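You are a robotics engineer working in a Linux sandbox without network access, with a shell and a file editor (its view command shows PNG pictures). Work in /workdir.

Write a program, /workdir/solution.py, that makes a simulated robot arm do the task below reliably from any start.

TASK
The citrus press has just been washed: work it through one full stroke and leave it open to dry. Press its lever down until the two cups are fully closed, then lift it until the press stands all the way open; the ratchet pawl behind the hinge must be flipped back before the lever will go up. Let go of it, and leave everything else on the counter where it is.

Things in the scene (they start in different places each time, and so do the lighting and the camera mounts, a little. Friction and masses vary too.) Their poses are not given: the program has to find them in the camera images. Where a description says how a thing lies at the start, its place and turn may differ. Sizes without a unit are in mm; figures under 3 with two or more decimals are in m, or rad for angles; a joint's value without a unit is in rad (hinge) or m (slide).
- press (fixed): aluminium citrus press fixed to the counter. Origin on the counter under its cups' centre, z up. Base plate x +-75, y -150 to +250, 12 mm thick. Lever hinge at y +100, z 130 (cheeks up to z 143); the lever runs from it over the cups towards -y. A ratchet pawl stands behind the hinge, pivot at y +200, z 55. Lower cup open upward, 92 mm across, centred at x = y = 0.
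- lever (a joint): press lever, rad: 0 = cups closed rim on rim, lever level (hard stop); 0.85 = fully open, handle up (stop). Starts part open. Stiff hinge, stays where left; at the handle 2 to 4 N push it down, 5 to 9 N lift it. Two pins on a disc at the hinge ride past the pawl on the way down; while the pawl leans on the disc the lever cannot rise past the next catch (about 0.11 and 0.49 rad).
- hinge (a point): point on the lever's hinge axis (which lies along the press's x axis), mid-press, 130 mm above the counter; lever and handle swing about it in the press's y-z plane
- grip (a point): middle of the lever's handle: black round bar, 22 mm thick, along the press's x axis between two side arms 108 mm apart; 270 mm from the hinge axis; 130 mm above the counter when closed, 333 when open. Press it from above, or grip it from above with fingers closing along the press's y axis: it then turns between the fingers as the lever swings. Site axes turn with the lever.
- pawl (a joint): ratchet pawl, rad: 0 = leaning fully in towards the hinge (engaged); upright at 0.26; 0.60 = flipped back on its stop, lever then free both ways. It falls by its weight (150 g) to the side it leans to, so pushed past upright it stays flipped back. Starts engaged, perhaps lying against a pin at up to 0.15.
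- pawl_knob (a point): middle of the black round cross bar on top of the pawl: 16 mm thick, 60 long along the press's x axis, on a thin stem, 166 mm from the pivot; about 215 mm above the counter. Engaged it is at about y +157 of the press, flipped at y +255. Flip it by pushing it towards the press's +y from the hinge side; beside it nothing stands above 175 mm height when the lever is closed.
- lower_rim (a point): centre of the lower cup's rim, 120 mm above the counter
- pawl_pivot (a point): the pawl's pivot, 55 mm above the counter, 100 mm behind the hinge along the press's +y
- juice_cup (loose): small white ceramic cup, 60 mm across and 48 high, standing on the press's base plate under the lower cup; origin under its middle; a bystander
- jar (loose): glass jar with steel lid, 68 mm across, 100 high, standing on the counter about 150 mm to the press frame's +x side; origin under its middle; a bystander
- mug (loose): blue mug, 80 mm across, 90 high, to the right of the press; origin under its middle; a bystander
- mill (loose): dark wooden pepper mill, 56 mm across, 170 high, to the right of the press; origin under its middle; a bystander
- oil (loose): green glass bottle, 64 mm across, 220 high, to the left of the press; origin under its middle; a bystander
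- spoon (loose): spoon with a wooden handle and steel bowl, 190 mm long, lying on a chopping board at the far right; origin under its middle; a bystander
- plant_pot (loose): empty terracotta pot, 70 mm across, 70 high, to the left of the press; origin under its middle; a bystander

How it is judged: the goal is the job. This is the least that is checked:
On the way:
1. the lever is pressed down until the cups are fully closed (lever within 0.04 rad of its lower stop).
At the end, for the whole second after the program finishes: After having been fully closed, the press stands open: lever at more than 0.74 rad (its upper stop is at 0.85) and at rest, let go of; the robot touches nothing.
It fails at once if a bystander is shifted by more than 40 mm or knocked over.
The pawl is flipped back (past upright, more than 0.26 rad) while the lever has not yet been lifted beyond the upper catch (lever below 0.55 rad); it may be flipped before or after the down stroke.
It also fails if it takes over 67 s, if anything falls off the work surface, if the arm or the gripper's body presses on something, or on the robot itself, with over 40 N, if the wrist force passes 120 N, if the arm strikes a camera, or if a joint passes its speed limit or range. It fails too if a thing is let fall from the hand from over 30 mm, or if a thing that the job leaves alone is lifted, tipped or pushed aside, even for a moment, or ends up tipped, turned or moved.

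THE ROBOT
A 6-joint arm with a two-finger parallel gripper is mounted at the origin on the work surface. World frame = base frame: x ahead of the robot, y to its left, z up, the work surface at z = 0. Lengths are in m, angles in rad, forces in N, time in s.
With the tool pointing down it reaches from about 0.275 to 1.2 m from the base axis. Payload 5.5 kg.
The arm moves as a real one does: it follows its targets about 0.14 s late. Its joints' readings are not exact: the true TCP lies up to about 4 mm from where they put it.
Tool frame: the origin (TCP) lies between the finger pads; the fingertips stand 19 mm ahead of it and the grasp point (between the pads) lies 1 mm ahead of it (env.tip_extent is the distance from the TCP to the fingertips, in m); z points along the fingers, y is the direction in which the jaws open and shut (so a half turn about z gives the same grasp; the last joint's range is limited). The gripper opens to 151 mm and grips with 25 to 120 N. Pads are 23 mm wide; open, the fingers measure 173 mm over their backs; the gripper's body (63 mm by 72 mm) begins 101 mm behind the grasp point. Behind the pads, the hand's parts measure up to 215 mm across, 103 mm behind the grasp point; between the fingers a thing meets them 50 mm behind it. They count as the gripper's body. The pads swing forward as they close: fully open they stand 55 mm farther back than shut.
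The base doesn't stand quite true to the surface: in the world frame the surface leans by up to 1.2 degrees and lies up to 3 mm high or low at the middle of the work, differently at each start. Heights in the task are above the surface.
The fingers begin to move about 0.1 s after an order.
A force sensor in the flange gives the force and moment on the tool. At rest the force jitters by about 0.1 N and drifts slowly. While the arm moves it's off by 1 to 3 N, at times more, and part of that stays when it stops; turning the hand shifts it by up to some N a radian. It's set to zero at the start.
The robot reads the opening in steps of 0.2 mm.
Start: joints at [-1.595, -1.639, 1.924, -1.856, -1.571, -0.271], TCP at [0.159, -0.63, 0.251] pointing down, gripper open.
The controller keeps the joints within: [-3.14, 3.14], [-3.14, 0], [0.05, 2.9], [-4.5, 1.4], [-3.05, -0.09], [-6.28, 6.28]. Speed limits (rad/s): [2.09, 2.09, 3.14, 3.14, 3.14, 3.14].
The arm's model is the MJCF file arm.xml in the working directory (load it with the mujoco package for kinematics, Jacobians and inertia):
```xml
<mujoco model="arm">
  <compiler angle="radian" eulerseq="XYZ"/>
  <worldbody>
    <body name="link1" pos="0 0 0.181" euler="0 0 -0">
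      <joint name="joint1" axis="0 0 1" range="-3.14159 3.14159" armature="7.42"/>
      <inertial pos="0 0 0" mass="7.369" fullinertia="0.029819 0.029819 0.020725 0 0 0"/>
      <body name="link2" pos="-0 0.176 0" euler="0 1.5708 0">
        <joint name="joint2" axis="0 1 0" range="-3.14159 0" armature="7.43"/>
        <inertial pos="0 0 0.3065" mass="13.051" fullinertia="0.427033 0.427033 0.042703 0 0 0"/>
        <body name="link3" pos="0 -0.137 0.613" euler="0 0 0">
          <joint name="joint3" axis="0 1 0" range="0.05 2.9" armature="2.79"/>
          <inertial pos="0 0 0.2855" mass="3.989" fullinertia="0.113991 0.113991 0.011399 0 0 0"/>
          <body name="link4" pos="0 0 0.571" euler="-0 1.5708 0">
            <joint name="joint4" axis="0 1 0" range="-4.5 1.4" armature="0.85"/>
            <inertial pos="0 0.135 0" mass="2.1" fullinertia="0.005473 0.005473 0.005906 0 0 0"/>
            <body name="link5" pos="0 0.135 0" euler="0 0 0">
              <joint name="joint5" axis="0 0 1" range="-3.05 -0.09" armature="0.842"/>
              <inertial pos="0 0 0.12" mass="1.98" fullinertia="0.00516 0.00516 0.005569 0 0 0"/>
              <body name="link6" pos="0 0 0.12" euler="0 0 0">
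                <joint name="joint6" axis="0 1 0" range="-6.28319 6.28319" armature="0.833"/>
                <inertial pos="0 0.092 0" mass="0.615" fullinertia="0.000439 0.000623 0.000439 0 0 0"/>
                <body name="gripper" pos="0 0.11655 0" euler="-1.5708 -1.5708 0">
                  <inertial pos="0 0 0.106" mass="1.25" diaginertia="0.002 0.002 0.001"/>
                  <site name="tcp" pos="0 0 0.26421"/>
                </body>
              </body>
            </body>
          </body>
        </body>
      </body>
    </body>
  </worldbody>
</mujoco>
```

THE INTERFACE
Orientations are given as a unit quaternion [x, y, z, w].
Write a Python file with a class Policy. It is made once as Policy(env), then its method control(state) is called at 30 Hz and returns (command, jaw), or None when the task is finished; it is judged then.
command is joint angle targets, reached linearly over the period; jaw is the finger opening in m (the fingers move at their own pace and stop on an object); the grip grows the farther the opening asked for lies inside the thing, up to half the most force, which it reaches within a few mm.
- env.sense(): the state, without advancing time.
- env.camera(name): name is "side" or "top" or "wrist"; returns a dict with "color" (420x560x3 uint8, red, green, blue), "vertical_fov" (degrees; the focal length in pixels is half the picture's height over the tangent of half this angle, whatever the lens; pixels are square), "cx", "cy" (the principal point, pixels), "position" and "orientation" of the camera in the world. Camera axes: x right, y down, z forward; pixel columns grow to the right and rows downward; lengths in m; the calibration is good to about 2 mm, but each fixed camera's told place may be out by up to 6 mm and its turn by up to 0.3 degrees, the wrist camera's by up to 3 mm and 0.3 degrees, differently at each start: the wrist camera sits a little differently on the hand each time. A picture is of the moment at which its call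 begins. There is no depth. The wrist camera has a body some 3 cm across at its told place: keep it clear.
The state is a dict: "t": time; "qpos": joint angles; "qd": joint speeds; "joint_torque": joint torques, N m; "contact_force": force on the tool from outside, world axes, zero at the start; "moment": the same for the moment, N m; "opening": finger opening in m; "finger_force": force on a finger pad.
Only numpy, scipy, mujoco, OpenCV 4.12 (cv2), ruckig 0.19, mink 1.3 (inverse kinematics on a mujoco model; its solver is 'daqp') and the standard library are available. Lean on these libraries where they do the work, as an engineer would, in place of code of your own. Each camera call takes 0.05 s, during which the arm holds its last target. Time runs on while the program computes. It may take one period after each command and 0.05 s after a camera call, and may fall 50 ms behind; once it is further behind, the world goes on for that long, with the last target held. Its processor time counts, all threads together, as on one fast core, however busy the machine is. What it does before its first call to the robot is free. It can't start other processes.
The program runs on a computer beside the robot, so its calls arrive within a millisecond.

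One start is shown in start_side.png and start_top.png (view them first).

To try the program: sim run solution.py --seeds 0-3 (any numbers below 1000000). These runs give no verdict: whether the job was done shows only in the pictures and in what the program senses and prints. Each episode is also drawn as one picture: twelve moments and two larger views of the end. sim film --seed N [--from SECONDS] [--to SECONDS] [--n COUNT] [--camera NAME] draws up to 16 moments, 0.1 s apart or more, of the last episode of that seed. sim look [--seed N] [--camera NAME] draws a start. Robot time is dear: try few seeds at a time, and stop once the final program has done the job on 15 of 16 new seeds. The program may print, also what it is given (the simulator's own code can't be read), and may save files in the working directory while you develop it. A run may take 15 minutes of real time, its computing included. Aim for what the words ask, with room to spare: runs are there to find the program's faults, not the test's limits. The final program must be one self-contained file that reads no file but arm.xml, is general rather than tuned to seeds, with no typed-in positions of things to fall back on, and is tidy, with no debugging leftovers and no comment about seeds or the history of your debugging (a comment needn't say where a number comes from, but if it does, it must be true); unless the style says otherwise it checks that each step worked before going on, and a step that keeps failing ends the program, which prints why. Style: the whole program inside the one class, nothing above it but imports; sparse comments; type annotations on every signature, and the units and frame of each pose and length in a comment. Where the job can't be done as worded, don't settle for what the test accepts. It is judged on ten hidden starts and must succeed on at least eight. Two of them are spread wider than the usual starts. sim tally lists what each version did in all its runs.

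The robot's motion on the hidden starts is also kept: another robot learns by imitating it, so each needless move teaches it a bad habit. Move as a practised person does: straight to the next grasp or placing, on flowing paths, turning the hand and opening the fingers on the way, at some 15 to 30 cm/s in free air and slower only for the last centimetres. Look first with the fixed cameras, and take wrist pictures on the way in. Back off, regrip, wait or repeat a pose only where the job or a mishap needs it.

View /workdir/start_side.png

View /workdir/start_top.png

```bash
cd /workdir; ls -la; cat arm.xml; sim --help; nproc; python -V
```

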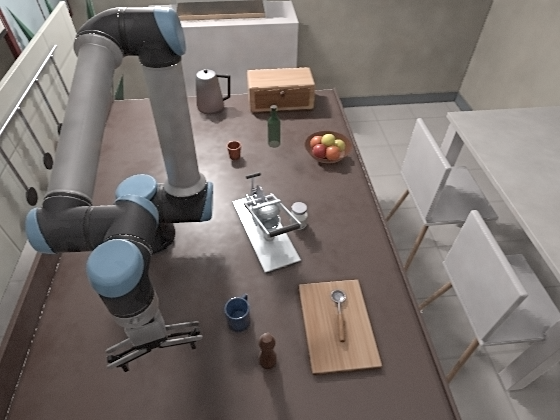

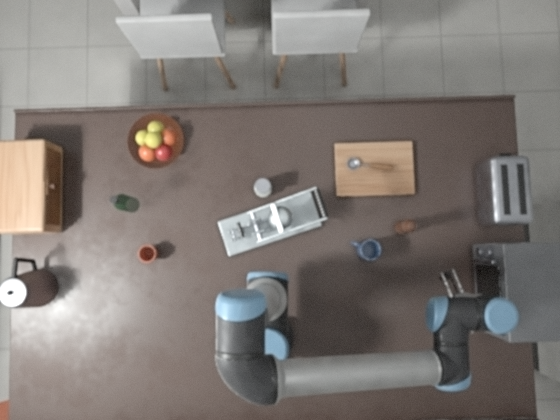

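```text
total 616
drwxr-xr-x  3 agent agent   4096 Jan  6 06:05 .
drwxr-xr-x 23 root  root    4096 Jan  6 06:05 ..
-rw-r--r--  1 agent agent   1917 Jan  1  1970 arm.xml
drwxr-xr-x  2 agent agent   4096 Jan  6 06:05 pics
-rw-r--r--  1 agent agent 318456 Jan  1  1970 start_side.png
-rw-r--r--  1 agent agent 293581 Jan  1  1970 start_top.png
<mujoco model="arm">
  <compiler angle="radian" eulerseq="XYZ"/>
  <worldbody>
    <body name="link1" pos="0 0 0.181" euler="0 0 -0">
      <joint name="joint1" axis="0 0 1" range="-3.14159 3.14159" armature="7.42"/>
      <inertial pos="0 0 0" mass="7.369" fullinertia="0.029819 0.029819 0.020725 0 0 0"/>
      <body name="link2" pos="-0 0.176 0" euler="0 1.5708 0">
        <joint name="joint2" axis="0 1 0" range="-3.14159 0" armature="7.43"/>
        <inertial pos="0 0 0.3065" mass="13.051" fullinertia="0.427033 0.427033 0.042703 0 0 0"/>
        <body name="link3" pos="0 -0.137 0.613" euler="0 0 0">
          <joint name="joint3" axis="0 1 0" range="0.05 2.9" armature="2.79"/>
          <inertial pos="0 0 0.2855" mass="3.989" fullinertia="0.113991 0.113991 0.011399 0 0 0"/>
          <body name="link4" pos="0 0 0.571" euler="-0 1.5708 0">
            <joint name="joint4" axis="0 1 0" range="-4.5 1.4" armature="0.85"/>
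            <inertial pos="0 0.135 0" mass="2.1" fullinertia="0.005473 0.005473 0.005906 0 0 0"/>
            <body name="link5" pos="0 0.135 0" euler="0 0 0">
              <joint name="joint5" axis="0 0 1" range="-3.05 -0.09" armature="0.842"/>
              <inertial pos="0 0 0.12" mass="1.98" fullinertia="0.00516 0.00516 0.005569 0 0 0"/>
              <body name="link6" pos="0 0 0.12" euler="0 0 0">
                <joint name="joint6" axis="0 1 0" range="-6.28319 6.28319" armature="0.833"/>
                <inertial pos="0 0.092 0" mass="0.615" fullinertia="0.000439 0.000623 0.000439 0 0 0"/>
                <body name="gripper" pos="0 0.11655 0" euler="-1.5708 -1.5708 0">
                  <inertial pos="0 0 0.106" mass="1.25" diaginertia="0.002 0.002 0.001"/>
                  <site name="tcp" pos="0 0 0.26421"/>
                </body>
              </body>
            </body>
          </body>
        </body>
      </body>
    </body>
  </worldbody>
</mujoco>usage: sim [-h] {run,look,film,tally} ...

positional arguments:
  {run,look,film,tally}

options:
  -h, --help            show this help message and exit
4
Python 3.13.15
```

```bash
cd /workdir; for c in run look film tally; do sim $c --help; done; ls pics; python -c "import matplotlib; print(matplotlib.__version__)"; pip list 2>/dev/null
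```

```bash
cd /workdir; python -c "
import cv2
a=cv2.imread('start_side.png')[150:290,200:340]; b=cv2.imread('start_top.png')[150:290,200:340]
cv2.imwrite('/tmp/z.png',cv2.hconcat([cv2.resize(x,None,fx=6,fy=6,interpolation=cv2.INTER_CUBIC) for x in (a,b)]))"
```

View /tmp/z.png

```text
usage: sim run [-h] [--seeds SEEDS] [--film] program

positional arguments:
  program

options:
  -h, --help     show this help message and exit
  --seeds SEEDS
  --film
usage: sim look [-h] [--seed SEED] [--camera CAMERA]

options:
  -h, --help       show this help message and exit
  --seed SEED
  --camera CAMERA
usage: sim film [-h] [--seed SEED] [--from START] [--to STOP] [--n N]
                [--camera CAMERA]

options:
  -h, --help       show this help message and exit
  --seed SEED
  --from START
  --to STOP
  --n N
  --camera CAMERA
usage: sim tally [-h] [program]

positional arguments:
  program

options:
  -h, --help  show this help message and exit
Traceback (most recent call last):
  File "<string>", line 1, in <module>
    import matplotlib; print(matplotlib.__version__)
    ^^^^^^^^^^^^^^^^^
ModuleNotFoundError: No module named 'matplotlib'
```

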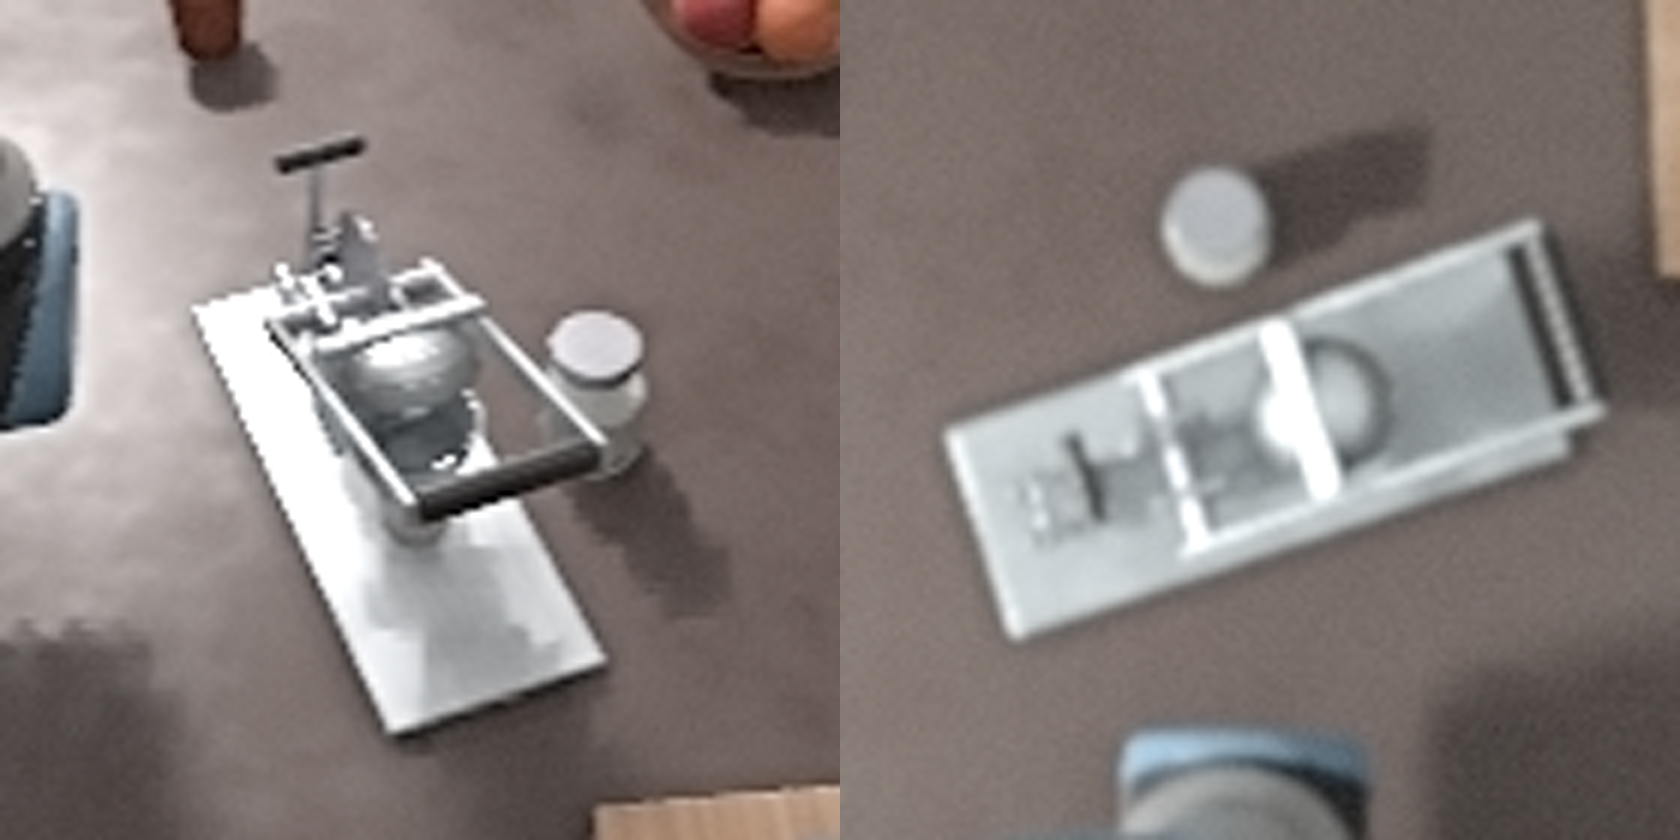

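```bash
cd /workdir; mkdir -p data; cat > grab.py <<'E'
import numpy as np, pickle, os, time
class Policy:
    def __init__(self, env):
        self.env=env
        d={n:env.camera(n) for n in ("side","top","wrist")}
        d['state']=env.sense(); d['tip']=env.tip_extent
        i=len(os.listdir('/workdir/data'))
        pickle.dump(d,open(f'/workdir/data/s{i:03d}.pkl','wb'))
        print(i,{n:{k:(np.round(v,4)) for k,v in d[n].items() if k!='color'} for n in ("side","top","wrist")}, d['state'], d['tip'])
    def control(self,s): return None
E
time sim run grab.py --seeds 0-1; ls data pics; sim look --seed 1; sim look --seed 1 --camera wrist
```

```text
seed 0: ran (1.45 s)
  peaks (forces smoothed over 0.04 s; joint_speed as a share of its limit): {'wrist_N': 0.04, 'joint_speed': 0.0}
  printed:
    1 {'side': {'vertical_fov': np.float64(56.4715), 'cx': np.float64(278.9945), 'cy': np.float64(208.5396), 'position': array([ 0.3915, -1.0809,  1.2328]), 'orientation': array([ 0.9241, -0.0562,  0.0247, -0.3771])}, 'top': {'vertical_fov': np.float64(48.3427), 'cx': np.float64(278.6047), 'cy': np.float64(206.084), 'position': array([ 0.3501, -0.0863,  1.8993]), 'orientation': array([-0.7034,  0.709 , -0.0315,  0.0385])}, 'wrist': {'vertical_fov': np.float64(60.8884), 'cx': np.float64(275.794), 'cy': np.float64(206.0281), 'position': array([ 0.1798, -0.7244,  0.455 ]), 'orientation': array([-0.1212,  0.9764,  0.1776, -0.0221])}} {'t': 0.15, 'qpos': array([-1.59499867, -1.63869956,  1.92419971, -1.85629915, -1.57080022,
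           -0.27099994]), 'qd': array([-6.77673657e-04, -1.76119128e-04, -8.82329487e-05, -3.20115103e-04,
            8.14380997e-04, -6.45214235e-04]), 'joint_torque': array([-3.34918733e-01, -4.00465113e+01, -4.73029665e+01, -4.54193639e+00,
            2.20350964e-02,  7.52616667e-03]), 'contact_force': array([-0.03672661,  0.13698919, -0.06811413]), 'moment': array([ 0.00053685,  0.00806091, -0.00768251]), 'finger_force': 0.0, 'opening': 0.150728} 0.019
seed 1: ran (1.45 s)
  peaks (forces smoothed over 0.04 s; joint_speed as a share of its limit): {'wrist_N': 0.03, 'joint_speed': 0.0}
  printed:
    0 {'side': {'vertical_fov': np.float64(56.4715), 'cx': np.float64(278.9945), 'cy': np.float64(208.5396), 'position': array([ 0.4111, -1.051 ,  1.2597]), 'orientation': array([ 0.9273, -0.0759,  0.0106, -0.3664])}, 'top': {'vertical_fov': np.float64(48.3427), 'cx': np.float64(278.6047), 'cy': np.float64(206.084), 'position': array([ 0.3629, -0.0528,  1.9211]), 'orientation': array([-0.6991,  0.7136, -0.0308,  0.0314])}, 'wrist': {'vertical_fov': np.float64(60.8884), 'cx': np.float64(275.794), 'cy': np.float64(206.0281), 'position': array([ 0.1798, -0.7244,  0.455 ]), 'orientation': array([-0.1212,  0.9764,  0.1776, -0.0221])}} {'t': 0.15, 'qpos': array([-1.59500096, -1.63870178,  1.92419996, -1.85630003, -1.57079949,
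           -0.27099923]), 'qd': array([ 4.47238536e-06,  2.84913918e-04,  1.17759911e-03, -2.06780192e-03,
            7.93948457e-04, -2.87310995e-04]), 'joint_torque': array([ 7.57531550e-01, -4.10832769e+01, -4.70855919e+01, -4.49879506e+00,
            6.89234076e-02, -7.52578580e-03]), 'contact_force': array([ 0.12695471, -0.02313948, -0.01061083]), 'moment': array([-0.00143349, -0.0054642 ,  0.01057853]), 'finger_force': 0.0, 'opening': 0.150728} 0.019
2 run
data:
s000.pkl
s001.pkl

pics:
picture: /workdir/pics/look_1.png
picture: /workdir/pics/look_2.png

real	0m9.339s
user	0m0.073s
sys	0m0.012s
```

```bash
cd /workdir; mv data/s001.pkl data/a.pkl; mv data/s000.pkl data/s001.pkl; mv data/a.pkl data/s000.pkl; cat > grab.py <<'E'
import numpy as np, pickle
class Policy:
    def __init__(self, env):
        d={n:env.camera(n) for n in ("side","top","wrist")}
        d['state']=env.sense()
        k='k%d'%int(abs(d['side']['position'][0]*1e8))
        pickle.dump(d,open(f'/workdir/data/{k}.pkl','wb'))
        print(k)
    def control(self,s): return None
E
sim run grab.py --seeds 2-19 > /tmp/o.txt; python - <<'E'
import re,os
t=open('/tmp/o.txt').read()
for s,k in re.findall(r'seed (\d+):.*?(k\d+)',t,re.S): os.rename(f'data/{k}.pkl',f'data/s{int(s):03d}.pkl')
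import pickle,cv2,numpy as np
D=[pickle.load(open(f'data/s{i:03d}.pkl','rb')) for i in range(20)]
for n in ('side','top'):
    ims=[d[n]['color'][60:340,100:440,::-1] for d in D]
    cv2.imwrite(f'/tmp/{n}.png',np.vstack([np.hstack(ims[i*5:i*5+5]) for i in range(4)]))
E
ls data
```

View /tmp/side.png

View /tmp/top.png

View /workdir/pics/look_2.png

```text
s000.pkl
s001.pkl
s002.pkl
s003.pkl
s004.pkl
s005.pkl
s006.pkl
s007.pkl
s008.pkl
s009.pkl
s010.pkl
s011.pkl
s012.pkl
s013.pkl
s014.pkl
s015.pkl
s016.pkl
s017.pkl
s018.pkl
s019.pkl
```

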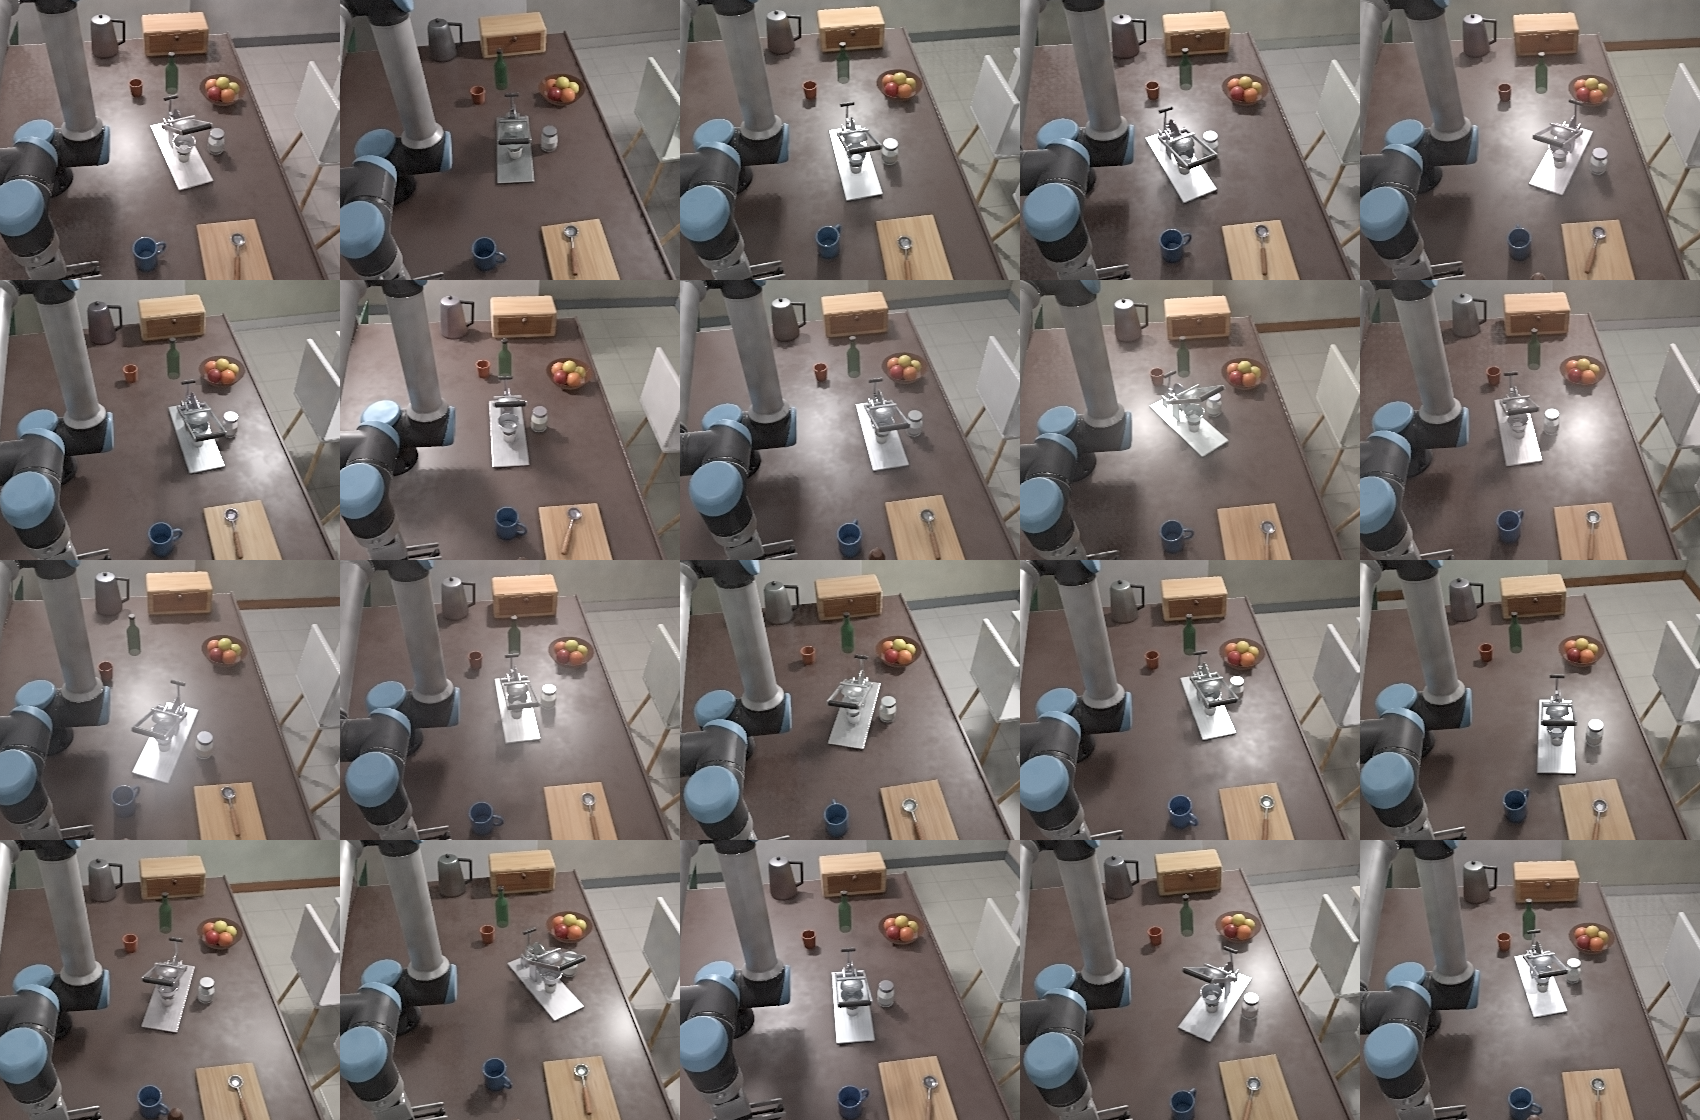

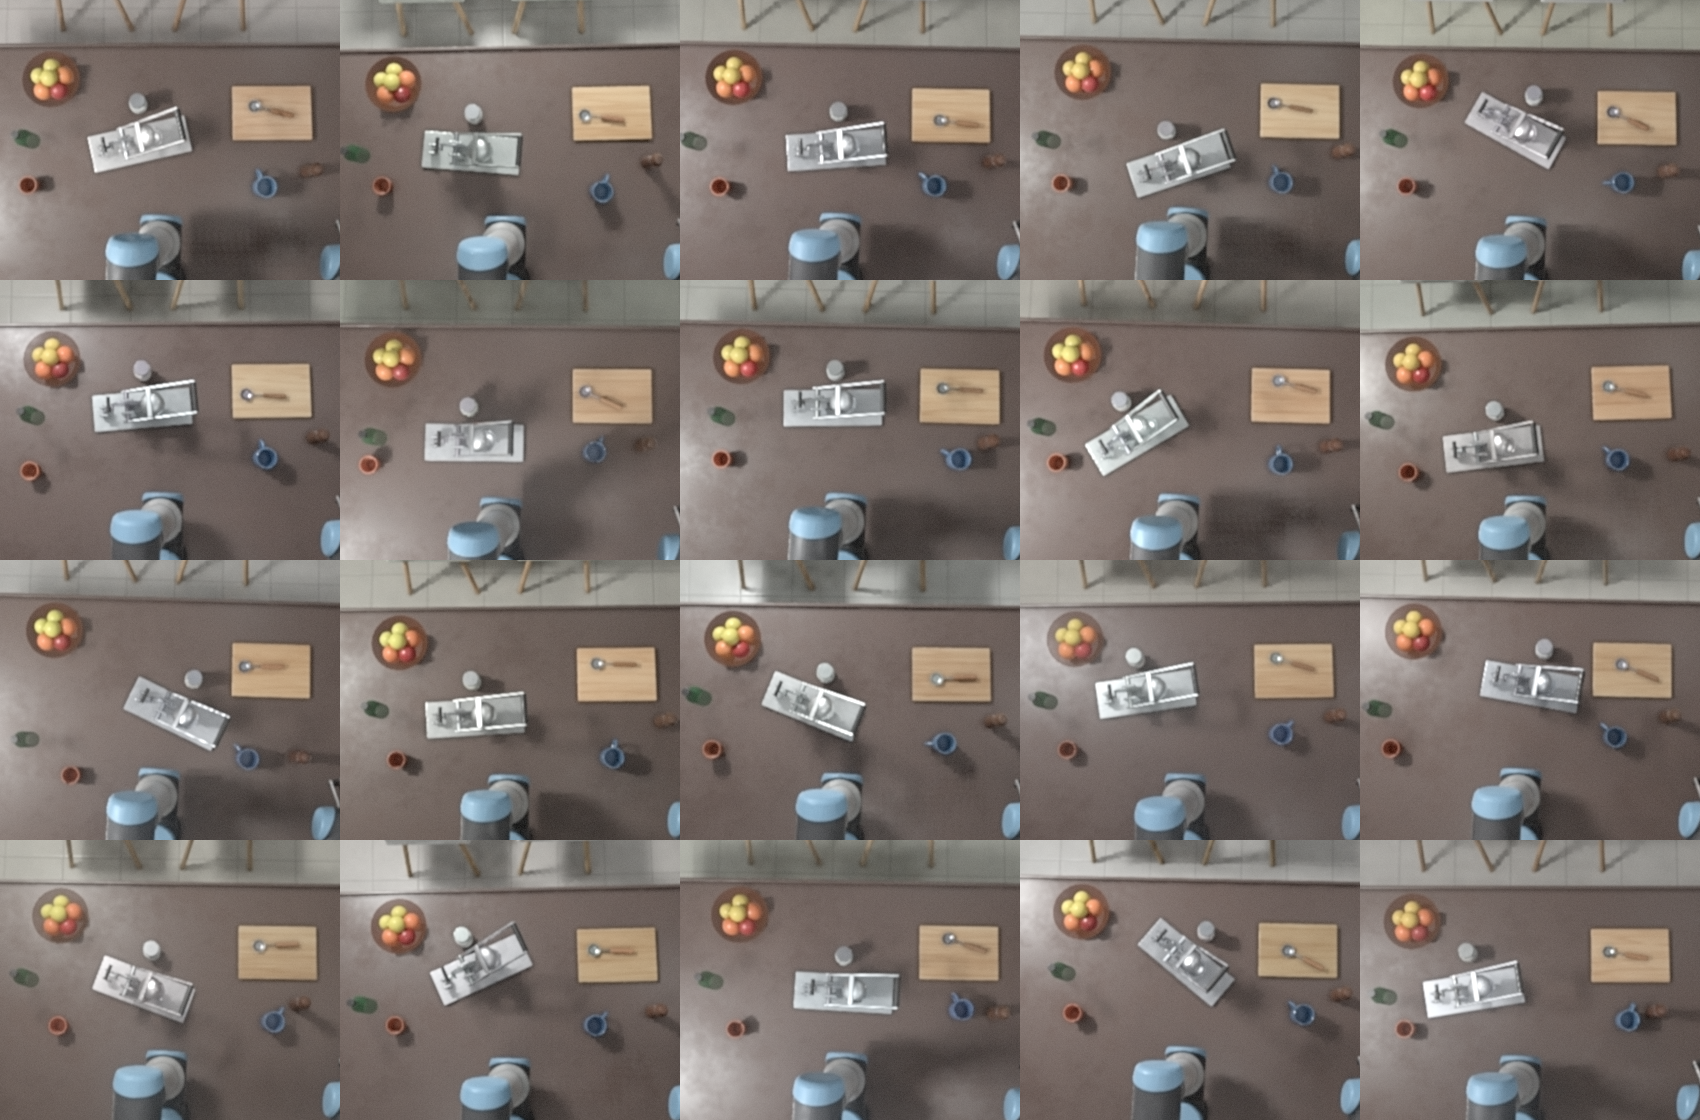

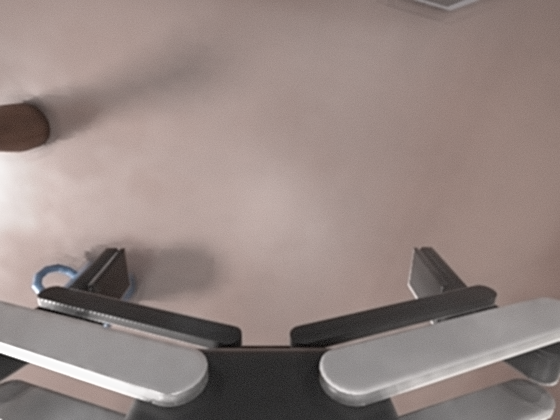

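```bash
cd /workdir; cat > proto.py <<'E'
import pickle,cv2,numpy as np,time
from scipy.spatial.transform import Rotation as Rot
def proj(c,P):
    R=Rot.from_quat(c['orientation']).as_matrix(); p=(P-c['position'])@R
    f=210/np.tan(np.radians(c['vertical_fov'])/2)
    return p[...,:2]/p[...,2:]*f+[c['cx'],c['cy']]
def coarse(c):
    s=0.005
    xs=np.arange(0.1,1.1,s); ys=np.arange(-0.7,0.7,s)
    X,Y=np.meshgrid(xs,ys); uv=proj(c,np.stack([X,Y,0*X+0.012],-1)).astype(np.float32)
    g=cv2.remap(c['color'].min(2).astype(np.float32),uv[...,0],uv[...,1],cv2.INTER_LINEAR,borderMode=cv2.BORDER_REPLICATE)
    k=np.arange(-48,49)*s; a,b=np.meshgrid(k,k); best=[]
    for yaw in np.radians(np.arange(-90,90,4)):
        u=a*np.cos(yaw)+b*np.sin(yaw); v=-a*np.sin(yaw)+b*np.cos(yaw)
        d=np.maximum(abs(u)-.075,abs(v)-.2)
        i=(d<0)&(d>-.03); o=(d>0)&(d<.025)
        K=(i/i.sum()-o/o.sum()).astype(np.float32)
        r=cv2.filter2D(g,-1,K); _,m,_,l=cv2.minMaxLoc(r); best.append((m,xs[l[0]],ys[l[1]],yaw))
    return max(best)
if __name__=='__main__':
  out=[]
  for i in range(20):
    d=pickle.load(open(f'data/s{i:03d}.pkl','rb')); t=time.time()
    m,x,y,yaw=coarse(d['top']); print(i,np.round([m,x,y,yaw,time.time()-t],3))
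    R=Rot.from_euler('z',yaw).as_matrix(); o=np.array([x,y,0])-R@[0,.05,0]
    row=[]
    for n in ('top','side'):
        c=d[n]; cen=proj(c,o+R@[0,.03,.12]).astype(int)-65
        im=cv2.resize(c['color'][cen[1]:cen[1]+130,cen[0]:cen[0]+130,::-1],None,fx=3,fy=3,interpolation=cv2.INTER_CUBIC)
        P=np.array([[-.075,-.15,.012],[.075,-.15,.012],[.075,.25,.012],[-.075,.25,.012]])@R.T+o
        for p in (proj(c,P)-cen+.5)*3: cv2.circle(im,tuple(p.astype(int)),2,(0,0,255),-1)
        for th in np.arange(0,.86,.2):
          for p in (proj(c,np.array([[0,.1-.27*np.cos(th),.13+.27*np.sin(th)]])@R.T+o)-cen+.5)*3: cv2.circle(im,tuple(p.astype(int)),2,(0,255,0),-1)
        row.append(im)
    out.append(np.vstack(row))
  for j in range(2): cv2.imwrite(f'/tmp/c{j}.png',np.vstack([np.hstack(out[j*10+k*5:j*10+k*5+5]) for k in range(2)]))
E
python proto.py
```

View /tmp/c0.png

```text
0 [71.672  0.55   0.095  0.175  0.265]
1 [62.393  0.51   0.145 -0.105  0.273]
2 [7.2775e+01 5.4000e-01 2.5000e-02 1.7500e-01 2.7500e-01]
3 [8.139e+01 4.400e-01 4.000e-02 3.840e-01 2.890e-01]
4 [ 5.9118e+01  6.1000e-01  5.5000e-02 -5.2400e-01  2.7500e-01]
5 [72.533  0.615  0.085  0.175  0.286]
6 [ 6.2743e+01  4.7000e-01  1.1000e-01 -3.5000e-02  2.8900e-01]
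7 [5.9641e+01 6.1500e-01 7.0000e-02 3.5000e-02 2.5800e-01]
8 [69.596  0.49   0.17   0.524  0.343]
9 [59.653  0.465  0.125  0.105  0.342]
10 [ 7.4447e+01  4.8500e-01 -5.0000e-02 -3.8400e-01  3.3900e-01]
11 [85.737  0.495  0.135  0.105  0.339]
12 [89.903  0.545  0.13  -0.314  0.34 ]
13 [73.494  0.61   0.17   0.244  0.334]
14 [ 5.9111e+01  6.1000e-01 -3.0000e-02 -3.5000e-02  3.4400e-01]
15 [65.858  0.51   0.105 -0.314  0.279]
16 [77.701  0.62   0.105  0.384  0.309]
17 [ 6.922e+01  4.950e-01  2.500e-02 -3.500e-02  3.360e-01]
18 [ 5.5347e+01  6.1500e-01  2.0000e-02 -6.6300e-01  3.0200e-01]
19 [78.485  0.535  0.205  0.244  0.304]
```

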